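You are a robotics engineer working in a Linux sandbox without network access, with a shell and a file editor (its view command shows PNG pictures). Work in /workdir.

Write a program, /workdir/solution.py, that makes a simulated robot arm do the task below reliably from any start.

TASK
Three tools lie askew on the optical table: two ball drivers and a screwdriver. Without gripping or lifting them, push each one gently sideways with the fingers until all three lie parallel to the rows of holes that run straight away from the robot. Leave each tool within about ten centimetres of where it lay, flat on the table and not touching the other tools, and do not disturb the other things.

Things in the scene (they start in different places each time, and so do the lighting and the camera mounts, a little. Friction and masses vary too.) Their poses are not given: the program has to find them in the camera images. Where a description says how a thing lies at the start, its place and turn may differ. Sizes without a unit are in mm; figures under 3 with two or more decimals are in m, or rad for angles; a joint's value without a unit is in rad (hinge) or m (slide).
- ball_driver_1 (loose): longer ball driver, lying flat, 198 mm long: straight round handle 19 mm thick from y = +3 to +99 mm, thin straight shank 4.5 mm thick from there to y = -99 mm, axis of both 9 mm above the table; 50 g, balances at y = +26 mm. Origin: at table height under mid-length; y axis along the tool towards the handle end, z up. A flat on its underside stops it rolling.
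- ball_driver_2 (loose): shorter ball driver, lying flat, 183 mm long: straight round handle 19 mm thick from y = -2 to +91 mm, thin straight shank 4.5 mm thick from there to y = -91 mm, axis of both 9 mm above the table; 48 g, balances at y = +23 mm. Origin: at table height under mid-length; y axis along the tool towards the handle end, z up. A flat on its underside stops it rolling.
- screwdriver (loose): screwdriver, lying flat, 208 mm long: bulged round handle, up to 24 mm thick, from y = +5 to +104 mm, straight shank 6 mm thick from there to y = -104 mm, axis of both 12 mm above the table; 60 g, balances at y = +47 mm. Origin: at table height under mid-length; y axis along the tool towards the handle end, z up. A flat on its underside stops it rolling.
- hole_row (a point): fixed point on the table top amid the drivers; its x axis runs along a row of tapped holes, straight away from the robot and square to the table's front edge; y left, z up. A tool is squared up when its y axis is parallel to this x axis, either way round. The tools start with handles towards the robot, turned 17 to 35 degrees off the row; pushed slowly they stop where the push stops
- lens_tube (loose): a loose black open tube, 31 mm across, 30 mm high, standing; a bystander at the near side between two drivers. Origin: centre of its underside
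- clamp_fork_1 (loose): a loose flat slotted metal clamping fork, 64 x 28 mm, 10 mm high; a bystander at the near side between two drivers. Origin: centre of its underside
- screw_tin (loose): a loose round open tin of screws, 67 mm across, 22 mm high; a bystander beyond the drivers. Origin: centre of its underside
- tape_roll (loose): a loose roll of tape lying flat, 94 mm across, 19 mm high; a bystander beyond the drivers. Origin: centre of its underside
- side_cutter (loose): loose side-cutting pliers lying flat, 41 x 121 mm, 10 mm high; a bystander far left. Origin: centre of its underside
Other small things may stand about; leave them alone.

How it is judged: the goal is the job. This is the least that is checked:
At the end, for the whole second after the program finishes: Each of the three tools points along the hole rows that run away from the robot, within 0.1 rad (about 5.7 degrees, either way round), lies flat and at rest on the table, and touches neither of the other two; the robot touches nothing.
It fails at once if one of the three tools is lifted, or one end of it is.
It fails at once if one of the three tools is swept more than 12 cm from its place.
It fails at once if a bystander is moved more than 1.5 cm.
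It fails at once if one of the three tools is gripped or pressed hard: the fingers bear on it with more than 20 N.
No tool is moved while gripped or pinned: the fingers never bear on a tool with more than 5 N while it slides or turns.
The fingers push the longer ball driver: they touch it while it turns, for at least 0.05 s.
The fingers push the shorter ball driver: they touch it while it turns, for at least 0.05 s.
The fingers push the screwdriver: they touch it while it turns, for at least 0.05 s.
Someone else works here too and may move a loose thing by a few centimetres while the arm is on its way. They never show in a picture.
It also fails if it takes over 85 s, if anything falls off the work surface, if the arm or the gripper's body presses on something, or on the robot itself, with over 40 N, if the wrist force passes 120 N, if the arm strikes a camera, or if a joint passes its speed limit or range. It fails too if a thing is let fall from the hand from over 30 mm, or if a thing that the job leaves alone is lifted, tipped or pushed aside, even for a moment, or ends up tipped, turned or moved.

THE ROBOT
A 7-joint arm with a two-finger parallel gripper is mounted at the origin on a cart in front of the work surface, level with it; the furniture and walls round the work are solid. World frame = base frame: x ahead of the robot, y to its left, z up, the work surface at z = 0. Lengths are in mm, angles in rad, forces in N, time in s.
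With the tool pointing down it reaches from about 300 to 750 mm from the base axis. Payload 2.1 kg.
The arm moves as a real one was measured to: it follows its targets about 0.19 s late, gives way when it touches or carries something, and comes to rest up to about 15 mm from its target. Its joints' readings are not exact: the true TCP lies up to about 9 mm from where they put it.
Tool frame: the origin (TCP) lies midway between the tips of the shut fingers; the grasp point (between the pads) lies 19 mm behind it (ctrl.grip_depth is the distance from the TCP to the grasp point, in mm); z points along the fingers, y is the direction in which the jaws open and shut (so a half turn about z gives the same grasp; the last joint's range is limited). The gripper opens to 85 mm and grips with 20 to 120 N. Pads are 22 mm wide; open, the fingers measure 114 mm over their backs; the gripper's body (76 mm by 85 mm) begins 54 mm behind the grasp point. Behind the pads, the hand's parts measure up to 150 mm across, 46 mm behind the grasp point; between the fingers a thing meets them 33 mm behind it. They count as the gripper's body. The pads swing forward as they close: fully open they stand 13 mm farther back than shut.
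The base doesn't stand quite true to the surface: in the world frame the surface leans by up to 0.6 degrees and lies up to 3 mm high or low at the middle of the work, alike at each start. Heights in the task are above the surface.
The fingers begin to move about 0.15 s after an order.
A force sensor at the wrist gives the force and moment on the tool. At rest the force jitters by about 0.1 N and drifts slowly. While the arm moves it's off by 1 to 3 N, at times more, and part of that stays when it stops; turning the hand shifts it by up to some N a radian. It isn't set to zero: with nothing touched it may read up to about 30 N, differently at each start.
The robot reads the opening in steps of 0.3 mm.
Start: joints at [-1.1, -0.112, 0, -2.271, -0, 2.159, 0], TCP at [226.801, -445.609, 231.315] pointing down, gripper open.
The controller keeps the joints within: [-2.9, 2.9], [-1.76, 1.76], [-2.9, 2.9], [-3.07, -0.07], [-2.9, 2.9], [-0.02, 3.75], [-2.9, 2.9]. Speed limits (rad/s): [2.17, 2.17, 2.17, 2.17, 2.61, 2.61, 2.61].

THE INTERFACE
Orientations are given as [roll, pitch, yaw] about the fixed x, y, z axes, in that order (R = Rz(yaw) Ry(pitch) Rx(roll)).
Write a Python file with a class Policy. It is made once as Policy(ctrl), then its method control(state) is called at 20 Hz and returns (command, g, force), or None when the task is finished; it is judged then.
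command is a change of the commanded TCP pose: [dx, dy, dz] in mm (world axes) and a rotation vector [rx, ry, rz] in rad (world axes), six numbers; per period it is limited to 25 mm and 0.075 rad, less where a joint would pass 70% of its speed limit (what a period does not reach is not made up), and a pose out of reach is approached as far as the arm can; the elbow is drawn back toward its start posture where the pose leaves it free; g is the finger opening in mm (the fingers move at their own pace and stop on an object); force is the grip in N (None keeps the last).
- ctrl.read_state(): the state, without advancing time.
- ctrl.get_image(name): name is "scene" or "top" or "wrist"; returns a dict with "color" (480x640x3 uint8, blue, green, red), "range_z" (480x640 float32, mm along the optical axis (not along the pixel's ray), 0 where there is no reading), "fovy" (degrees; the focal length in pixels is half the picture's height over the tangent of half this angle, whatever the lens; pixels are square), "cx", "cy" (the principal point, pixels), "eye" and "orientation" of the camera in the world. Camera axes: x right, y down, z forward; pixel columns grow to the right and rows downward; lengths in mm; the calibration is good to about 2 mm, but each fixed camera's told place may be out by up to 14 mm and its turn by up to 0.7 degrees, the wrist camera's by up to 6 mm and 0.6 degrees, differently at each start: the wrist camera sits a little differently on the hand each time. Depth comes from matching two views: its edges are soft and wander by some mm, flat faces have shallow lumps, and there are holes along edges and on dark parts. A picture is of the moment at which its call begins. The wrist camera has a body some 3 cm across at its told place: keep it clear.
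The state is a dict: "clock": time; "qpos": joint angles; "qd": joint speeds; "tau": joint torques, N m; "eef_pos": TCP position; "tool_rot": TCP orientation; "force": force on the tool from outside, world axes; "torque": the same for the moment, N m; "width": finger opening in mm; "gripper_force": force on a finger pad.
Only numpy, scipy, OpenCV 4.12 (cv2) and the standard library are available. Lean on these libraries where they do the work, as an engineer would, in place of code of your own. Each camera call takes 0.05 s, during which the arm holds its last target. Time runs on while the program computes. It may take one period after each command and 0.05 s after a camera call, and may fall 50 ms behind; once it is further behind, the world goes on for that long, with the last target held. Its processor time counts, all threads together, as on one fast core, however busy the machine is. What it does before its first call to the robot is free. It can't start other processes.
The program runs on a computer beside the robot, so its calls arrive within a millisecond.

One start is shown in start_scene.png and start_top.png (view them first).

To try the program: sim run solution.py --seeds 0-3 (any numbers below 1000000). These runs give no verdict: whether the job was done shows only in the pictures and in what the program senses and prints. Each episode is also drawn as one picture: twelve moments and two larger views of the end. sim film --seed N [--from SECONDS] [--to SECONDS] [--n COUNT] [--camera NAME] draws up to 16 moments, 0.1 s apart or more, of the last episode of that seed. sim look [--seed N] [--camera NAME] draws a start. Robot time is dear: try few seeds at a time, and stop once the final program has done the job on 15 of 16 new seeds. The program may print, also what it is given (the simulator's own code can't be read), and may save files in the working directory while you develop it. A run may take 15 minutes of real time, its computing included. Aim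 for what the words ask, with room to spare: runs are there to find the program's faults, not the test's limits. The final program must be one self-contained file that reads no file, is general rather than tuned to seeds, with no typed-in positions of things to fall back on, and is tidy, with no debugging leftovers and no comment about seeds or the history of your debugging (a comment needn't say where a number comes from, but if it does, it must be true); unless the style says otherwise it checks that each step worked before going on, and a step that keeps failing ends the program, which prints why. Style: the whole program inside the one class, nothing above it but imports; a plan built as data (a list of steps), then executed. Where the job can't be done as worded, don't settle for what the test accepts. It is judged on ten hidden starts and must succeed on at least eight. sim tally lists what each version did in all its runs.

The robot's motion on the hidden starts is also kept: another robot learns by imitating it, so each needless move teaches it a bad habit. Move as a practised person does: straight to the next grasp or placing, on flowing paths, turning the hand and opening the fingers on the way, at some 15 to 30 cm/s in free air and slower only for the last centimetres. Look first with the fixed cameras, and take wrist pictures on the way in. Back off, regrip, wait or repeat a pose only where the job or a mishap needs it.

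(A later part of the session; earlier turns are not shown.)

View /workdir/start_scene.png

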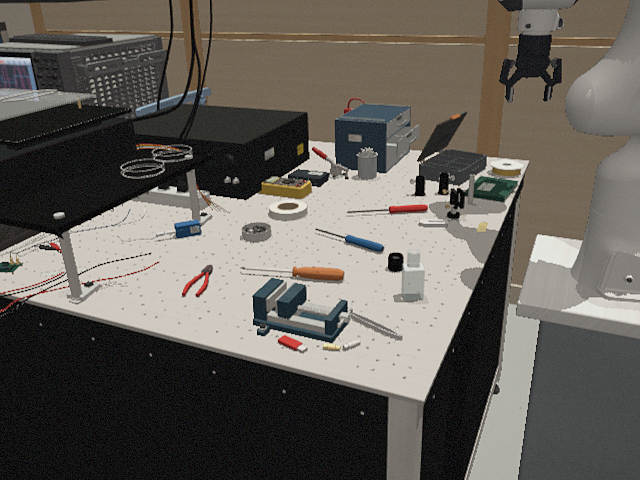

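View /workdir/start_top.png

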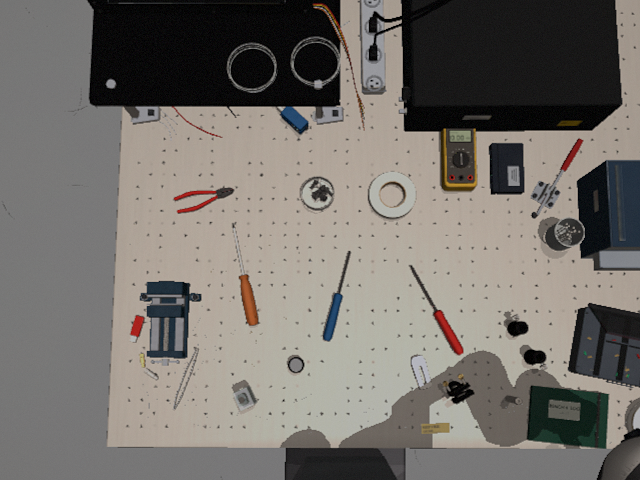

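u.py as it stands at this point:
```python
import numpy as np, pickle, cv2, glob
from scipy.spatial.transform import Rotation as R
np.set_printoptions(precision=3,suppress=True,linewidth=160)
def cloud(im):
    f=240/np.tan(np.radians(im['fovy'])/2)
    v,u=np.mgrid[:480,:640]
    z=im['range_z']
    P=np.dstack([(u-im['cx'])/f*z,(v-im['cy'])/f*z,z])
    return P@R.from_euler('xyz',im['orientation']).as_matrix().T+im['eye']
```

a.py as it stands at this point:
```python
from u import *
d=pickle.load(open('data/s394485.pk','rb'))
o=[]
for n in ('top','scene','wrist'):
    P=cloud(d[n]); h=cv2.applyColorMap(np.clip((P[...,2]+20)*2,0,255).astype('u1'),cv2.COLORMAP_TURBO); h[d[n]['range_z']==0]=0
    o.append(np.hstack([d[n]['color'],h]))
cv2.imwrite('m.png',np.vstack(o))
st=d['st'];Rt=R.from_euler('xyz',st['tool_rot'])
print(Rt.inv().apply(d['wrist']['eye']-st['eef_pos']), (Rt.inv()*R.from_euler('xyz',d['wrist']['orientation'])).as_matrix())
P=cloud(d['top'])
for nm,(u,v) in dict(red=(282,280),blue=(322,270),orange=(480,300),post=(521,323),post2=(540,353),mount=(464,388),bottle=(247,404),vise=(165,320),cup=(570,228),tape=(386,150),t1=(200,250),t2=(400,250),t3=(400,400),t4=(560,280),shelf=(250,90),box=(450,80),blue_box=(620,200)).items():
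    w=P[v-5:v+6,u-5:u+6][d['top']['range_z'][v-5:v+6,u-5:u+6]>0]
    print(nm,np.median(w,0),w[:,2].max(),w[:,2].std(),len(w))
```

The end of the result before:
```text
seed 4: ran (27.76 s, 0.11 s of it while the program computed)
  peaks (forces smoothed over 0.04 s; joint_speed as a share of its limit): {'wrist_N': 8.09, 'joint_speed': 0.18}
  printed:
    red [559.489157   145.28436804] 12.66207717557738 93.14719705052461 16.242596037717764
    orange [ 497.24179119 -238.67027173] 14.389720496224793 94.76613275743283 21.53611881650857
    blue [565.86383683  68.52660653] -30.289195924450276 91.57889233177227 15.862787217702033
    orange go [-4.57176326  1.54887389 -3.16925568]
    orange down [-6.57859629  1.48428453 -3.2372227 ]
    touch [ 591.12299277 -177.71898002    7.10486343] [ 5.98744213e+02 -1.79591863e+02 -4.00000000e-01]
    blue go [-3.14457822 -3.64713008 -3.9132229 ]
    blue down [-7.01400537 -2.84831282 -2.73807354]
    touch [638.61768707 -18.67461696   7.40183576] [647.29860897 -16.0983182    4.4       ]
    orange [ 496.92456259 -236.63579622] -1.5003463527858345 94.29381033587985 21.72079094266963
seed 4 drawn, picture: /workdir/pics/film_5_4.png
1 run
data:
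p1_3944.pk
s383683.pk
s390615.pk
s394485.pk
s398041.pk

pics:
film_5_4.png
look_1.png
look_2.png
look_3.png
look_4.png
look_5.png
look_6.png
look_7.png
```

```bash
cd /workdir; cat > a.py <<'E'
from u import *
log,ims=pickle.load(open('data/p1_3944.pk','rb'))
for i,(t,st,im) in enumerate(ims): print(i,t,st['clock'],st['eef_pos'],im['fovy'])
for t,st,p,y in log[::3]: print(t,round(st['clock'],2),p,st['eef_pos']-p,(R.from_euler('xyz',st['tool_rot'])*R.from_euler('xyz',[np.pi,0,y]).inv()).as_rotvec(),st['force'])
def pair(i):
    im=ims[i][2];P=cloud(im); h=cv2.applyColorMap(np.clip((P[...,2]+5)*6,0,255).astype('u1'),cv2.COLORMAP_TURBO); h[im['range_z']==0]=0
    return np.hstack([im['color'],h])
cv2.imwrite('m.png',np.vstack([pair(i) for i in (2,6,13)]))
cv2.imwrite('m2.png',np.vstack([pair(i) for i in (16,21,27)]+[np.hstack([ims[3][2]['color'],ims[-1][2]['color']])]))
E
python3 a.py
```

View /workdir/m.png

View /workdir/m2.png

View /workdir/pics/film_5_4.png

```text
0  0.0 [ 226.179 -444.355  229.776] 38.433591179664
1  0.05 [ 226.158 -444.35   229.747] 53.025572454592805
2 orange go 3.6 [ 594.172 -178.043   96.831] 53.025572454592805
3 orange go 3.65 [ 594.15  -178.256   96.738] 38.433591179664
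4 orange go 3.7 [ 594.104 -178.474   96.635] 44.04148339844487
5 orange down 5.05 [ 592.166 -178.108   26.763] 53.025572454592805
6 orange touch 7.0 [ 591.123 -177.719    7.105] 53.025572454592805
7 orange push 8.3 [ 591.262 -177.781    7.253] 53.025572454592805
8 orange push 8.75 [ 594.016 -182.78    10.06 ] 53.025572454592805
9 orange push 9.2 [ 595.973 -191.69    13.186] 53.025572454592805
10 orange push 9.65 [ 597.345 -200.365   12.085] 53.025572454592805
11 orange push 10.1 [ 599.4   -210.343   10.63 ] 53.025572454592805
12 orange push 10.55 [ 601.351 -220.114   10.845] 53.025572454592805
13 orange push 11.0 [ 602.523 -229.545   11.104] 53.025572454592805
14 orange push 11.45 [ 603.043 -232.288   10.803] 53.025572454592805
15 orange lift 13.3 [ 606.094 -226.976   98.382] 53.025572454592805
16 blue go 16.85 [644.154 -19.745  96.087] 53.025572454592805
17 blue go 16.9 [644.193 -19.789  96.145] 38.433591179664
18 blue go 16.95 [644.165 -19.731  96.069] 44.04148339844487
19 blue down 18.3 [640.285 -18.947  27.262] 53.025572454592805
20 blue touch 19.95 [638.618 -18.675   7.402] 53.025572454592805
21 blue push 21.25 [641.923 -18.771   9.789] 53.025572454592805
22 blue push 21.7 [643.811 -15.212  11.107] 53.025572454592805
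23 blue push 22.15 [646.246  -5.387  12.776] 53.025572454592805
24 blue push 22.6 [648.079   3.581  13.595] 53.025572454592805
25 blue push 23.05 [651.111  12.547  11.949] 53.025572454592805
26 blue push 23.5 [654.064  21.778  10.973] 53.025572454592805
27 blue push 23.95 [657.453  30.916  10.902] 53.025572454592805
28 blue push 24.4 [658.599  33.671  11.059] 53.025572454592805
29 blue lift 26.25 [661.899  24.934  98.736] 53.025572454592805
30 blue lift 26.3 [661.774  24.955  98.713] 38.433591179664
orange go 0.0 [ 227.153 -445.358  231.191] [-0.974  1.002 -1.415] [ 0.003  0.002 -0.001] [-7.305 -0.731 -2.14 ]
orange go 0.25 [ 232.223 -441.731  229.401] [-6.034 -2.612  0.358] [ 0.003  0.002 -0.018] [-7.247 -0.745 -2.068]
orange go 0.4 [ 242.783 -434.179  225.673] [-15.734  -9.254   3.665] [ 0.004  0.002 -0.05 ] [-7.981 -0.798 -1.943]
orange go 0.55 [ 258.146 -423.19   220.248] [-24.859 -14.633   6.886] [ 0.008  0.006 -0.084] [-8.37  -0.904 -2.649]
orange go 0.7 [ 277.627 -409.258  213.371] [-31.594 -18.304   9.903] [ 0.011  0.01  -0.109] [-7.785 -1.04  -1.927]
orange go 0.85 [ 300.539 -392.871  205.282] [-36.834 -21.945  12.25 ] [ 0.009  0.013 -0.129] [-7.378  0.088 -2.04 ]
orange go 1.0 [ 326.196 -374.521  196.224] [-41.434 -25.118  13.96 ] [ 0.007  0.014 -0.144] [-7.123 -0.857 -2.742]
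orange go 1.15 [ 353.911 -354.699  186.439] [-45.197 -27.568  15.3  ] [ 0.004  0.016 -0.156] [-7.264 -0.621 -1.242]
orange go 1.3 [ 382.999 -333.895  176.169] [-47.856 -29.026  16.415] [ 0.003  0.015 -0.165] [-6.979 -0.339 -1.81 ]
orange go 1.45 [ 412.773 -312.6    165.657] [-50.17  -28.67   16.422] [ 0.002  0.013 -0.171] [-5.75  -0.742 -2.514]
orange go 1.6 [ 442.547 -291.306  155.146] [-52.576 -26.215  15.596] [ 0.004  0.01  -0.175] [-7.213 -1.113 -2.124]
orange go 1.75 [ 471.634 -270.502  144.876] [-53.044 -24.003  15.94 ] [ 0.008  0.007 -0.175] [-6.065 -1.776 -2.304]
orange go 1.9 [ 499.35  -250.68   135.091] [-52.396 -22.863  16.271] [ 0.008  0.007 -0.17 ] [-6.114 -0.328 -1.607]
orange go 2.05 [ 525.006 -232.33   126.033] [-50.528 -21.401  15.708] [ 0.007  0.008 -0.161] [-6.744 -0.274 -1.59 ]
orange go 2.2 [ 547.918 -215.943  117.944] [-47.354 -19.023  14.297] [ 0.006  0.009 -0.148] [-6.543 -0.582 -1.769]
orange go 2.35 [ 567.399 -202.01   111.067] [-42.781 -15.996  12.382] [ 0.006  0.01  -0.131] [-5.535 -0.634 -2.642]
orange go 2.5 [ 582.762 -191.022  105.642] [-36.372 -12.224   9.842] [ 0.007  0.008 -0.111] [-5.997 -1.329 -2.591]
orange go 2.65 [ 593.322 -183.47   101.914] [-28.132  -7.098   6.622] [ 0.008  0.005 -0.087] [-6.306 -0.8   -1.238]
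orange go 2.8 [ 598.393 -179.843  100.124] [-18.284  -0.583   2.925] [ 0.01   0.001 -0.059] [-6.581 -0.714 -2.162]
orange go 2.95 [ 598.744 -179.592  100.   ] [-8.724  5.629 -0.705] [ 0.013 -0.002 -0.032] [-6.146  0.273 -2.189]
orange go 3.1 [ 598.744 -179.592  100.   ] [-4.803  6.325 -2.547] [ 0.011 -0.003 -0.02 ] [-6.607 -0.67  -2.122]
orange go 3.25 [ 598.744 -179.592  100.   ] [-4.374  4.154 -2.75 ] [ 0.006 -0.002 -0.016] [-6.228 -0.567 -2.404]
orange go 3.4 [ 598.744 -179.592  100.   ] [-4.461  2.518 -2.842] [ 0.001 -0.001 -0.014] [-5.821 -0.668 -1.828]
orange go 3.55 [ 598.744 -179.592  100.   ] [-4.572  1.731 -3.103] [-0.003  0.    -0.012] [-6.025 -0.638 -2.023]
orange down 3.85 [ 598.744 -179.592   93.54 ] [-4.603  0.913  3.034] [-0.009  0.002 -0.009] [-6.218 -0.351 -1.868]
orange down 4.0 [ 598.744 -179.592   77.852] [-5.107  0.411 17.848] [-0.011  0.004 -0.009] [-6.34  -0.917 -1.746]
orange down 4.15 [ 598.744 -179.592   58.472] [-6.773  0.452 30.11 ] [-0.01   0.012 -0.008] [-7.107 -1.348 -1.346]
orange down 4.3 [ 598.744 -179.592   40.938] [-6.361  0.74  31.548] [-0.008  0.014 -0.008] [-5.883 -1.242 -2.904]
orange down 4.45 [ 598.744 -179.592   30.786] [-6.47   1.265 20.747] [-0.005  0.015 -0.008] [-6.635 -1.207 -2.466]
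orange down 4.6 [ 598.744 -179.592   30.   ] [-7.47   1.609  3.891] [-0.004  0.018 -0.008] [-6.485 -0.588 -3.178]
orange down 4.75 [ 598.744 -179.592   30.   ] [-8.318  1.704 -3.967] [-0.003  0.019 -0.008] [-6.266 -0.834 -2.327]
orange down 4.9 [ 598.744 -179.592   30.   ] [-7.618  1.601 -3.888] [-0.003  0.018 -0.008] [-5.994 -0.646 -2.086]
orange touch 5.05 [ 598.744 -179.592   29.2  ] [-6.579  1.484 -2.437] [-0.004  0.017 -0.008] [-6.25  -0.449 -2.277]
orange touch 5.25 [ 598.744 -179.592   26.8  ] [-6.448  1.467 -0.05 ] [-0.004  0.017 -0.008] [-6.356 -0.473 -2.24 ]
orange touch 5.4 [ 598.744 -179.592   24.4  ] [-6.545  1.359  2.21 ] [-0.004  0.017 -0.008] [-6.424 -0.436 -2.157]
orange touch 5.55 [ 598.744 -179.592   22.   ] [-6.573  1.294  3.83 ] [-0.004  0.017 -0.008] [-6.408 -0.575 -2.022]
orange touch 5.7 [ 598.744 -179.592   19.6  ] [-6.601  1.368  4.182] [-0.004  0.017 -0.008] [-6.205 -0.732 -1.783]
orange touch 5.85 [ 598.744 -179.592   17.2  ] [-6.786  1.464  3.842] [-0.004  0.017 -0.008] [-6.593 -0.824 -2.113]
orange touch 6.0 [ 598.744 -179.592   14.8  ] [-6.979  1.499  3.606] [-0.004  0.017 -0.008] [-6.5   -0.879 -2.214]
orange touch 6.15 [ 598.744 -179.592   12.4  ] [-7.117  1.616  3.631] [-0.003  0.017 -0.008] [-6.257 -0.855 -2.563]
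orange touch 6.3 [ 598.744 -179.592   10.   ] [-7.275  1.682  3.679] [-0.003  0.017 -0.008] [-6.547 -1.017 -1.715]
orange touch 6.45 [ 598.744 -179.592    7.6  ] [-7.417  1.752  3.757] [-0.003  0.017 -0.008] [-6.515 -0.935 -2.07 ]
orange touch 6.6 [ 598.744 -179.592    5.2  ] [-7.585  1.863  3.789] [-0.003  0.017 -0.008] [-6.431 -0.695 -1.692]
orange touch 6.75 [ 598.744 -179.592    2.8  ] [-7.639  1.879  4.341] [-0.003  0.017 -0.008] [-8.025 -0.47   0.966]
orange touch 6.9 [ 598.744 -179.592    0.4  ] [-7.612  1.87   6.732] [-0.003  0.017 -0.008] [-7.686 -0.327  2.009]
orange up 7.1 [ 598.744 -179.592    0.567] [-7.659  1.917  6.48 ] [-0.003  0.017 -0.008] [-7.978 -0.607  4.19 ]
orange up 7.25 [ 598.744 -179.592    2.019] [-7.622  1.866  5.075] [-0.003  0.017 -0.008] [-8.403 -0.298  4.472]
orange up 7.4 [ 598.744 -179.592    3.462] [-7.569  1.861  3.636] [-0.003  0.017 -0.008] [-8.815 -0.15   4.789]
orange up 7.55 [ 598.744 -179.592    4.908] [-7.567  1.837  2.181] [-0.003  0.017 -0.008] [-9.41   0.     4.997]
orange up 7.7 [ 598.744 -179.592    6.353] [-7.532  1.859  0.76 ] [-0.003  0.017 -0.008] [-9.609  0.071  4.692]
orange up 7.85 [ 598.744 -179.592    7.787] [-7.527  1.87  -0.657] [-0.002  0.017 -0.008] [-9.368  0.032  3.891]
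orange up 8.0 [ 598.744 -179.592    9.205] [-7.494  1.845 -2.029] [-0.002  0.017 -0.008] [-9.24   0.038  3.054]
orange up 8.15 [ 598.744 -179.592   10.612] [-7.491  1.857 -3.407] [-0.002  0.017 -0.008] [-9.077 -0.016  2.291]
orange push 8.3 [ 598.895 -180.782   12.001] [-7.632  3.002 -4.748] [-0.002  0.017 -0.008] [-8.825  0.064  1.54 ]
orange push 8.5 [ 599.345 -184.354   13.388] [-8.048  6.557 -6.109] [-0.002  0.017 -0.008] [-8.704  0.428  0.524]
orange push 8.65 [ 599.796 -187.926   14.509] [-7.09   7.994 -5.888] [-0.004  0.013 -0.007] [-6.173 -1.02  -2.199]
orange push 8.85 [ 600.247 -191.497   14.825] [-5.298  6.004 -3.602] [-0.008  0.007 -0.007] [-6.691 -0.995 -2.173]
orange push 9.0 [ 600.698 -195.069   14.537] [-5.165  6.9   -2.381] [-0.009  0.005 -0.007] [-6.263 -0.763 -2.285]
orange push 9.15 [ 601.149 -198.641   13.963] [-5.237  7.912 -1.003] [-0.011  0.004 -0.007] [-6.245 -0.445 -1.502]
orange push 9.35 [ 601.6   -202.212   13.138] [-5.225  7.511  0.363] [-0.013  0.002 -0.006] [-6.662 -0.822 -1.727]
orange push 9.5 [ 602.051 -205.784   12.381] [-5.257  8.615  0.609] [-0.014  0.002 -0.006] [-6.49  -0.762 -1.914]
orange push 9.65 [ 602.502 -209.356   11.916] [-5.156  8.99   0.169] [-0.014  0.001 -0.006] [-5.953 -0.945 -1.77 ]
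orange push 9.85 [ 602.952 -212.927   11.866] [-4.925  7.793 -0.869] [-0.015 -0.    -0.006] [-6.356 -1.099 -2.043]
orange push 10.0 [ 603.403 -216.499   12.001] [-4.608  8.366 -1.337] [-0.015 -0.002 -0.006] [-6.507 -0.85  -2.034]
orange push 10.2 [ 603.854 -220.071   12.165] [-3.852  7.279 -1.48 ] [-0.016 -0.005 -0.006] [-6.361 -0.059 -1.715]
orange push 10.35 [ 604.305 -223.642   12.308] [-3.587  7.76  -1.592] [-0.017 -0.006 -0.006] [-6.664 -0.603 -2.25 ]
orange push 10.5 [ 604.756 -227.214   12.444] [-3.547  8.267 -1.676] [-0.017 -0.007 -0.006] [-6.867 -0.816 -1.896]
orange push 10.7 [ 605.207 -230.786   12.51 ] [-3.434  7.253 -1.543] [-0.017 -0.007 -0.006] [-6.389 -0.833 -2.236]
orange push 10.85 [ 605.658 -234.357   12.539] [-3.547  7.961 -1.503] [-0.017 -0.007 -0.006] [-6.632 -0.508 -2.169]
orange push 11.0 [ 605.658 -234.357   12.545] [-3.135  4.813 -1.442] [-0.017 -0.007 -0.006] [-6.231 -0.366 -2.082]
orange push 11.2 [ 605.658 -234.357   12.572] [-2.744  2.158 -1.603] [-0.017 -0.007 -0.007] [-6.534 -0.74  -2.006]
orange push 11.35 [ 605.658 -234.357   12.658] [-2.598  2.073 -1.835] [-0.017 -0.007 -0.006] [-6.727 -0.561 -1.98 ]
orange push 11.55 [ 605.658 -234.357   12.762] [-2.605  2.081 -1.95 ] [-0.017 -0.007 -0.006] [-6.572 -0.426 -1.94 ]
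orange lift 11.7 [ 605.616 -234.024   13.103] [-2.505  1.739 -2.224] [-0.017 -0.007 -0.006] [-6.646 -0.41  -2.117]
orange lift 11.85 [ 605.129 -230.166   16.343] [-2.    -2.13  -5.438] [-0.017 -0.007 -0.006] [-6.551 -0.497 -1.843]
orange lift 12.0 [ 604.479 -225.023   20.663] [-1.359 -7.267 -9.739] [-0.017 -0.007 -0.006] [-6.475 -0.51  -1.941]
orange lift 12.15 [ 604.155 -222.452   22.823] [ -0.603  -8.756 -11.827] [-0.017 -0.007 -0.005] [-6.564 -0.724 -2.1  ]
orange lift 12.3 [ 604.155 -222.452   30.206] [  0.68   -5.603 -17.966] [-0.017 -0.007 -0.   ] [-6.548 -0.86  -2.41 ]
orange lift 12.45 [ 604.155 -222.452   48.136] [  1.536  -3.538 -32.71 ] [-0.016 -0.006  0.003] [-6.405 -0.627 -2.876]
orange lift 12.6 [ 604.155 -222.452   70.284] [  1.677  -3.666 -44.79 ] [-0.016 -0.005  0.003] [-6.569  0.005 -3.022]
orange lift 12.75 [ 604.155 -222.452   90.323] [  2.275  -4.127 -45.072] [-0.017 -0.004  0.002] [-7.384 -0.679 -2.366]
orange lift 12.9 [ 604.155 -222.452  101.925] [  2.661  -4.589 -32.522] [-0.017 -0.005  0.001] [-6.337 -1.227 -1.33 ]
orange lift 13.05 [ 604.155 -222.452  102.823] [  2.38   -4.616 -13.481] [-0.018 -0.007 -0.   ] [-6.803 -0.386 -0.772]
orange lift 13.2 [ 604.155 -222.452  102.823] [ 2.163 -4.619 -4.721] [-0.019 -0.008 -0.001] [-6.311 -0.346 -1.105]
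blue go 13.4 [ 604.316 -221.681  102.813] [ 1.58  -5.226 -4.506] [-0.018 -0.007  0.001] [-6.302 -0.565 -1.706]
blue go 13.55 [ 605.125 -217.81   102.76 ] [ 0.744 -9.018 -4.449] [-0.018 -0.006  0.008] [-6.324 -0.664 -1.911]
blue go 13.7 [ 606.545 -211.021  102.667] [ -0.124 -14.315  -4.358] [-0.017 -0.007  0.022] [-6.585 -0.502 -2.077]
blue go 13.85 [ 608.495 -201.694  102.539] [ -0.488 -19.13   -4.291] [-0.016 -0.007  0.036] [-6.341 -1.202 -1.96 ]
blue go 14.0 [ 610.896 -190.209  102.382] [ -0.629 -22.558  -4.644] [-0.015 -0.006  0.045] [-6.341 -0.665 -1.573]
blue go 14.15 [ 613.669 -176.948  102.201] [ -0.747 -24.962  -5.338] [-0.015 -0.004  0.052] [-6.098 -0.512 -2.055]
blue go 14.3 [ 616.733 -162.29   102.   ] [ -0.815 -26.94   -6.023] [-0.014 -0.003  0.057] [-7.066 -0.855 -2.605]
blue go 14.45 [ 620.01  -146.618  101.786] [ -0.87  -28.484  -6.596] [-0.013 -0.001  0.061] [-6.238 -1.889 -1.323]
blue go 14.6 [ 623.419 -130.311  101.563] [ -0.92  -29.552  -7.038] [-0.013  0.     0.064] [-6.713 -1.558 -1.88 ]
blue go 14.75 [ 626.882 -113.75   101.336] [ -0.885 -29.933  -7.16 ] [-0.013  0.001  0.065] [-6.303 -1.219 -2.307]
blue go 14.9 [630.318 -97.316 101.111] [ -0.91  -29.66   -7.131] [-0.012  0.001  0.065] [-6.047 -0.714 -2.982]
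blue go 15.05 [633.648 -81.39  100.893] [ -1.091 -28.779  -6.916] [-0.012  0.     0.064] [-6.6   -1.111 -2.046]
blue go 15.2 [636.792 -66.352 100.688] [ -1.557 -27.305  -6.667] [-0.012 -0.     0.062] [-6.203 -1.142 -2.181]
blue go 15.35 [639.671 -52.583 100.499] [ -2.328 -25.258  -6.519] [-0.012 -0.     0.058] [-6.398 -1.48  -2.181]
blue go 15.5 [642.204 -40.464 100.333] [ -3.224 -22.693  -6.334] [-0.012 -0.001  0.054] [-6.838 -0.713 -2.142]
blue go 15.65 [644.314 -30.375 100.195] [ -4.152 -19.685  -6.168] [-0.012 -0.001  0.048] [-6.523 -0.577 -1.996]
blue go 15.8 [645.919 -22.697 100.09 ] [ -4.838 -16.127  -5.938] [-0.012 -0.002  0.041] [-6.993 -0.441 -1.96 ]
blue go 15.95 [646.94  -17.812 100.023] [ -4.607 -12.096  -5.198] [-0.012 -0.003  0.033] [-6.59  -0.799 -2.734]
blue go 16.1 [647.299 -16.098 100.   ] [-3.878 -7.552 -4.458] [-0.012 -0.005  0.024] [-6.763 -0.77  -2.271]
blue go 16.25 [647.299 -16.098 100.   ] [-3.266 -4.178 -3.998] [-0.012 -0.006  0.017] [-7.462 -0.891 -2.303]
blue go 16.4 [647.299 -16.098 100.   ] [-3.143 -3.63  -3.91 ] [-0.012 -0.007  0.014] [-7.064 -1.378 -2.172]
blue go 16.55 [647.299 -16.098 100.   ] [-3.155 -3.681 -3.931] [-0.012 -0.007  0.014] [-7.048 -1.25  -2.2  ]
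blue go 16.7 [647.299 -16.098 100.   ] [-3.135 -3.695 -3.891] [-0.012 -0.007  0.014] [-6.878 -1.04  -2.13 ]
blue down 16.85 [647.299 -16.098  99.214] [-3.145 -3.647 -3.127] [-0.012 -0.007  0.014] [-6.944 -1.265 -2.186]
blue down 17.15 [647.299 -16.098  89.062] [-3.152 -3.658  7.036] [-0.012 -0.007  0.014] [-7.055 -1.116 -2.063]
blue down 17.3 [647.299 -16.098  71.528] [-3.96  -3.633 22.345] [-0.012 -0.003  0.014] [-6.998 -0.56  -1.268]
blue down 17.45 [647.299 -16.098  52.148] [-6.877 -3.517 31.315] [-0.011  0.009  0.014] [-6.737 -0.988 -1.882]
blue down 17.6 [647.299 -16.098  36.46 ] [-7.262 -3.31  28.797] [-0.01   0.013  0.014] [-6.483 -0.69  -1.57 ]
blue down 17.75 [647.299 -16.098  30.   ] [-7.882 -3.039 14.618] [-0.01   0.016  0.014] [-5.618 -0.958 -1.988]
blue down 17.9 [647.299 -16.098  30.   ] [-8.995 -2.881 -0.3  ] [-0.009  0.019  0.014] [-6.846 -0.037 -3.307]
blue down 18.05 [647.299 -16.098  30.   ] [-9.367 -2.806 -4.528] [-0.009  0.02   0.014] [-6.786 -1.056 -2.304]
blue down 18.2 [647.299 -16.098  30.   ] [-7.764 -2.887 -3.317] [-0.009  0.016  0.014] [-6.436 -1.311 -1.953]
blue touch 18.4 [647.299 -16.098  28.4  ] [-6.856 -2.87  -1.009] [-0.009  0.015  0.014] [-6.386 -1.17  -2.177]
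blue touch 18.55 [647.299 -16.098  26.   ] [-6.861 -2.884  1.379] [-0.009  0.015  0.014] [-6.365 -1.184 -2.237]
blue touch 18.7 [647.299 -16.098  23.6  ] [-7.076 -2.877  3.363] [-0.009  0.015  0.014] [-6.794 -1.058 -1.992]
blue touch 18.85 [647.299 -16.098  21.2  ] [-7.461 -2.856  4.002] [-0.009  0.017  0.014] [-6.706 -0.817 -2.244]
blue touch 19.0 [647.299 -16.098  18.8  ] [-7.686 -2.845  3.767] [-0.009  0.017  0.014] [-6.636 -0.862 -1.716]
blue touch 19.15 [647.299 -16.098  16.4  ] [-7.874 -2.795  3.477] [-0.009  0.017  0.014] [-6.511 -0.744 -2.01 ]
blue touch 19.3 [647.299 -16.098  14.   ] [-8.029 -2.72   3.44 ] [-0.009  0.017  0.014] [-6.315 -0.956 -2.15 ]
blue touch 19.45 [647.299 -16.098  11.6  ] [-8.187 -2.707  3.5  ] [-0.009  0.017  0.014] [-7.051 -0.586 -2.002]
blue touch 19.6 [647.299 -16.098   9.2  ] [-8.349 -2.672  3.575] [-0.008  0.017  0.014] [-6.783 -0.648 -1.868]
blue touch 19.75 [647.299 -16.098   6.8  ] [-8.539 -2.665  3.597] [-0.008  0.017  0.015] [-6.933 -0.696 -2.027]
blue touch 19.9 [647.299 -16.098   4.4  ] [-8.724 -2.607  3.623] [-0.008  0.017  0.015] [-6.666 -0.563 -1.656]
blue up 20.1 [647.299 -16.098   5.816] [-8.501 -2.614  1.688] [-0.008  0.017  0.015] [-8.174 -0.396  1.019]
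blue up 20.25 [647.299 -16.098   7.216] [-8.492 -2.651  0.296] [-0.008  0.017  0.015] [-8.365 -0.401  0.972]
blue up 20.4 [647.299 -16.098   8.604] [-8.431 -2.591 -1.046] [-0.008  0.016  0.015] [-8.433 -0.4    0.651]
blue up 20.55 [647.299 -16.098   9.995] [-8.458 -2.59  -2.466] [-0.008  0.017  0.015] [-8.65  -0.486  0.463]
blue up 20.7 [647.299 -16.098  11.382] [-8.422 -2.589 -3.834] [-0.008  0.017  0.015] [-8.783 -0.304  0.125]
blue up 20.85 [647.299 -16.098  12.744] [-8.238 -2.594 -5.05 ] [-0.008  0.016  0.015] [-6.813 -0.772 -2.025]
blue up 21.0 [647.299 -16.098  13.848] [-6.828 -2.66  -5.145] [-0.008  0.013  0.015] [-7.124 -0.428 -2.062]
blue up 21.15 [647.299 -16.098  14.607] [-5.73  -2.707 -5.072] [-0.008  0.011  0.014] [-7.356 -0.629 -1.616]
blue push 21.35 [647.926 -13.782  15.185] [-5.787 -4.994 -5.239] [-0.008  0.01   0.015] [-7.081 -0.739 -1.899]
blue push 21.5 [648.866 -10.307  15.65 ] [-6.339 -8.269 -5.427] [-0.008  0.01   0.014] [-7.217 -0.698 -1.995]
blue push 21.65 [649.807  -6.832  15.941] [-6.395 -9.576 -5.113] [-0.009  0.008  0.014] [-6.688 -0.508 -1.632]
blue push 21.85 [650.747  -3.357  15.905] [-5.904 -7.946 -4.098] [-0.009  0.005  0.014] [-7.102 -0.487 -2.062]
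blue push 22.0 [651.688   0.118  15.636] [-6.126 -8.396 -3.329] [-0.009  0.004  0.014] [-6.42  -0.539 -1.981]
blue push 22.15 [652.628   3.593  15.199] [-6.383 -8.981 -2.423] [-0.009  0.003  0.014] [-6.473 -0.87  -2.195]
blue push 22.35 [653.569   7.068  14.531] [-6.523 -8.346 -1.166] [-0.009  0.001  0.014] [-6.315 -0.527 -2.28 ]
blue push 22.5 [654.509  10.543  13.748] [-6.988 -9.061 -0.112] [-0.009  0.001  0.014] [-6.687 -0.757 -2.09 ]
blue push 22.7 [655.45   14.018  13.006] [-6.846 -8.214  0.141] [-0.009 -0.     0.013] [-6.502 -0.947 -2.059]
blue push 22.85 [656.39   17.493  12.545] [-6.873 -8.803 -0.042] [-0.009 -0.001  0.014] [-6.793 -1.114 -2.161]
blue push 23.0 [657.331  20.968  12.255] [-6.642 -9.498 -0.183] [-0.009 -0.002  0.013] [-6.629 -0.863 -1.864]
blue push 23.2 [658.271  24.443  12.145] [-6.089 -8.554 -0.624] [-0.009 -0.003  0.013] [-6.767 -0.641 -1.698]
blue push 23.35 [659.212  27.918  12.175] [-6.128 -9.219 -0.956] [-0.009 -0.004  0.013] [-6.821 -0.807 -1.756]
blue push 23.5 [660.152  31.393  12.298] [-6.088 -9.615 -1.325] [-0.009 -0.005  0.013] [-6.816 -0.896 -1.925]
blue push 23.7 [661.093  34.868  12.508] [-5.584 -8.739 -1.744] [-0.009 -0.007  0.013] [-7.059 -0.948 -2.021]
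blue push 23.85 [661.72   37.185  12.736] [-5.128 -8.321 -1.939] [-0.008 -0.009  0.013] [-6.666 -0.964 -1.821]
blue push 24.05 [661.72   37.185  12.913] [-3.623 -4.455 -1.951] [-0.008 -0.011  0.013] [-6.479 -0.54  -1.875]
blue push 24.2 [661.72   37.185  13.065] [-3.238 -3.508 -2.07 ] [-0.008 -0.012  0.013] [-6.917 -0.964 -2.071]
blue push 24.35 [661.72   37.185  13.207] [-3.163 -3.56  -2.185] [-0.008 -0.012  0.013] [-6.884 -1.006 -2.035]
blue push 24.55 [661.72   37.185  13.322] [-3.038 -3.54  -2.215] [-0.008 -0.012  0.013] [-6.798 -0.873 -2.103]
blue lift 24.7 [661.394  35.98   14.389] [-2.645 -2.293 -3.202] [-0.008 -0.012  0.013] [-6.77  -0.83  -1.965]
blue lift 24.85 [660.152  31.393  18.349] [-1.384  2.294 -7.134] [-0.008 -0.012  0.013] [-6.785 -0.798 -2.013]
blue lift 25.0 [658.911  26.806  22.309] [  0.104   6.643 -10.743] [-0.008 -0.012  0.013] [-7.222 -0.703 -1.872]
blue lift 25.15 [658.585  25.601  24.247] [  1.087   5.215 -11.985] [-0.009 -0.012  0.009] [-6.431 -0.452 -2.199]
blue lift 25.3 [658.585  25.601  35.849] [  1.432   1.468 -22.251] [-0.01  -0.012  0.004] [-6.993 -0.807 -2.552]
blue lift 25.45 [658.585  25.601  55.888] [  1.527   0.154 -37.966] [-0.01  -0.011  0.002] [-6.968 -0.685 -3.344]
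blue lift 25.6 [658.585  25.601  78.036] [  2.393   0.023 -46.575] [-0.01  -0.009  0.002] [-6.777 -0.487 -3.209]
blue lift 25.75 [658.585  25.601  95.966] [  3.656  -0.18  -42.163] [-0.011 -0.01   0.001] [-7.431 -1.137 -2.532]
blue lift 25.9 [658.585  25.601 103.349] [  4.046  -0.405 -25.833] [-0.012 -0.011  0.001] [-6.436 -1.127 -1.12 ]
blue lift 26.05 [658.585  25.601 103.349] [ 3.645 -0.573 -9.244] [-0.012 -0.013  0.   ] [-6.285 -0.631 -1.182]
blue lift 26.2 [658.585  25.601 103.349] [ 3.531 -0.637 -4.491] [-0.012 -0.014  0.   ] [-6.386 -0.854 -1.787]
```

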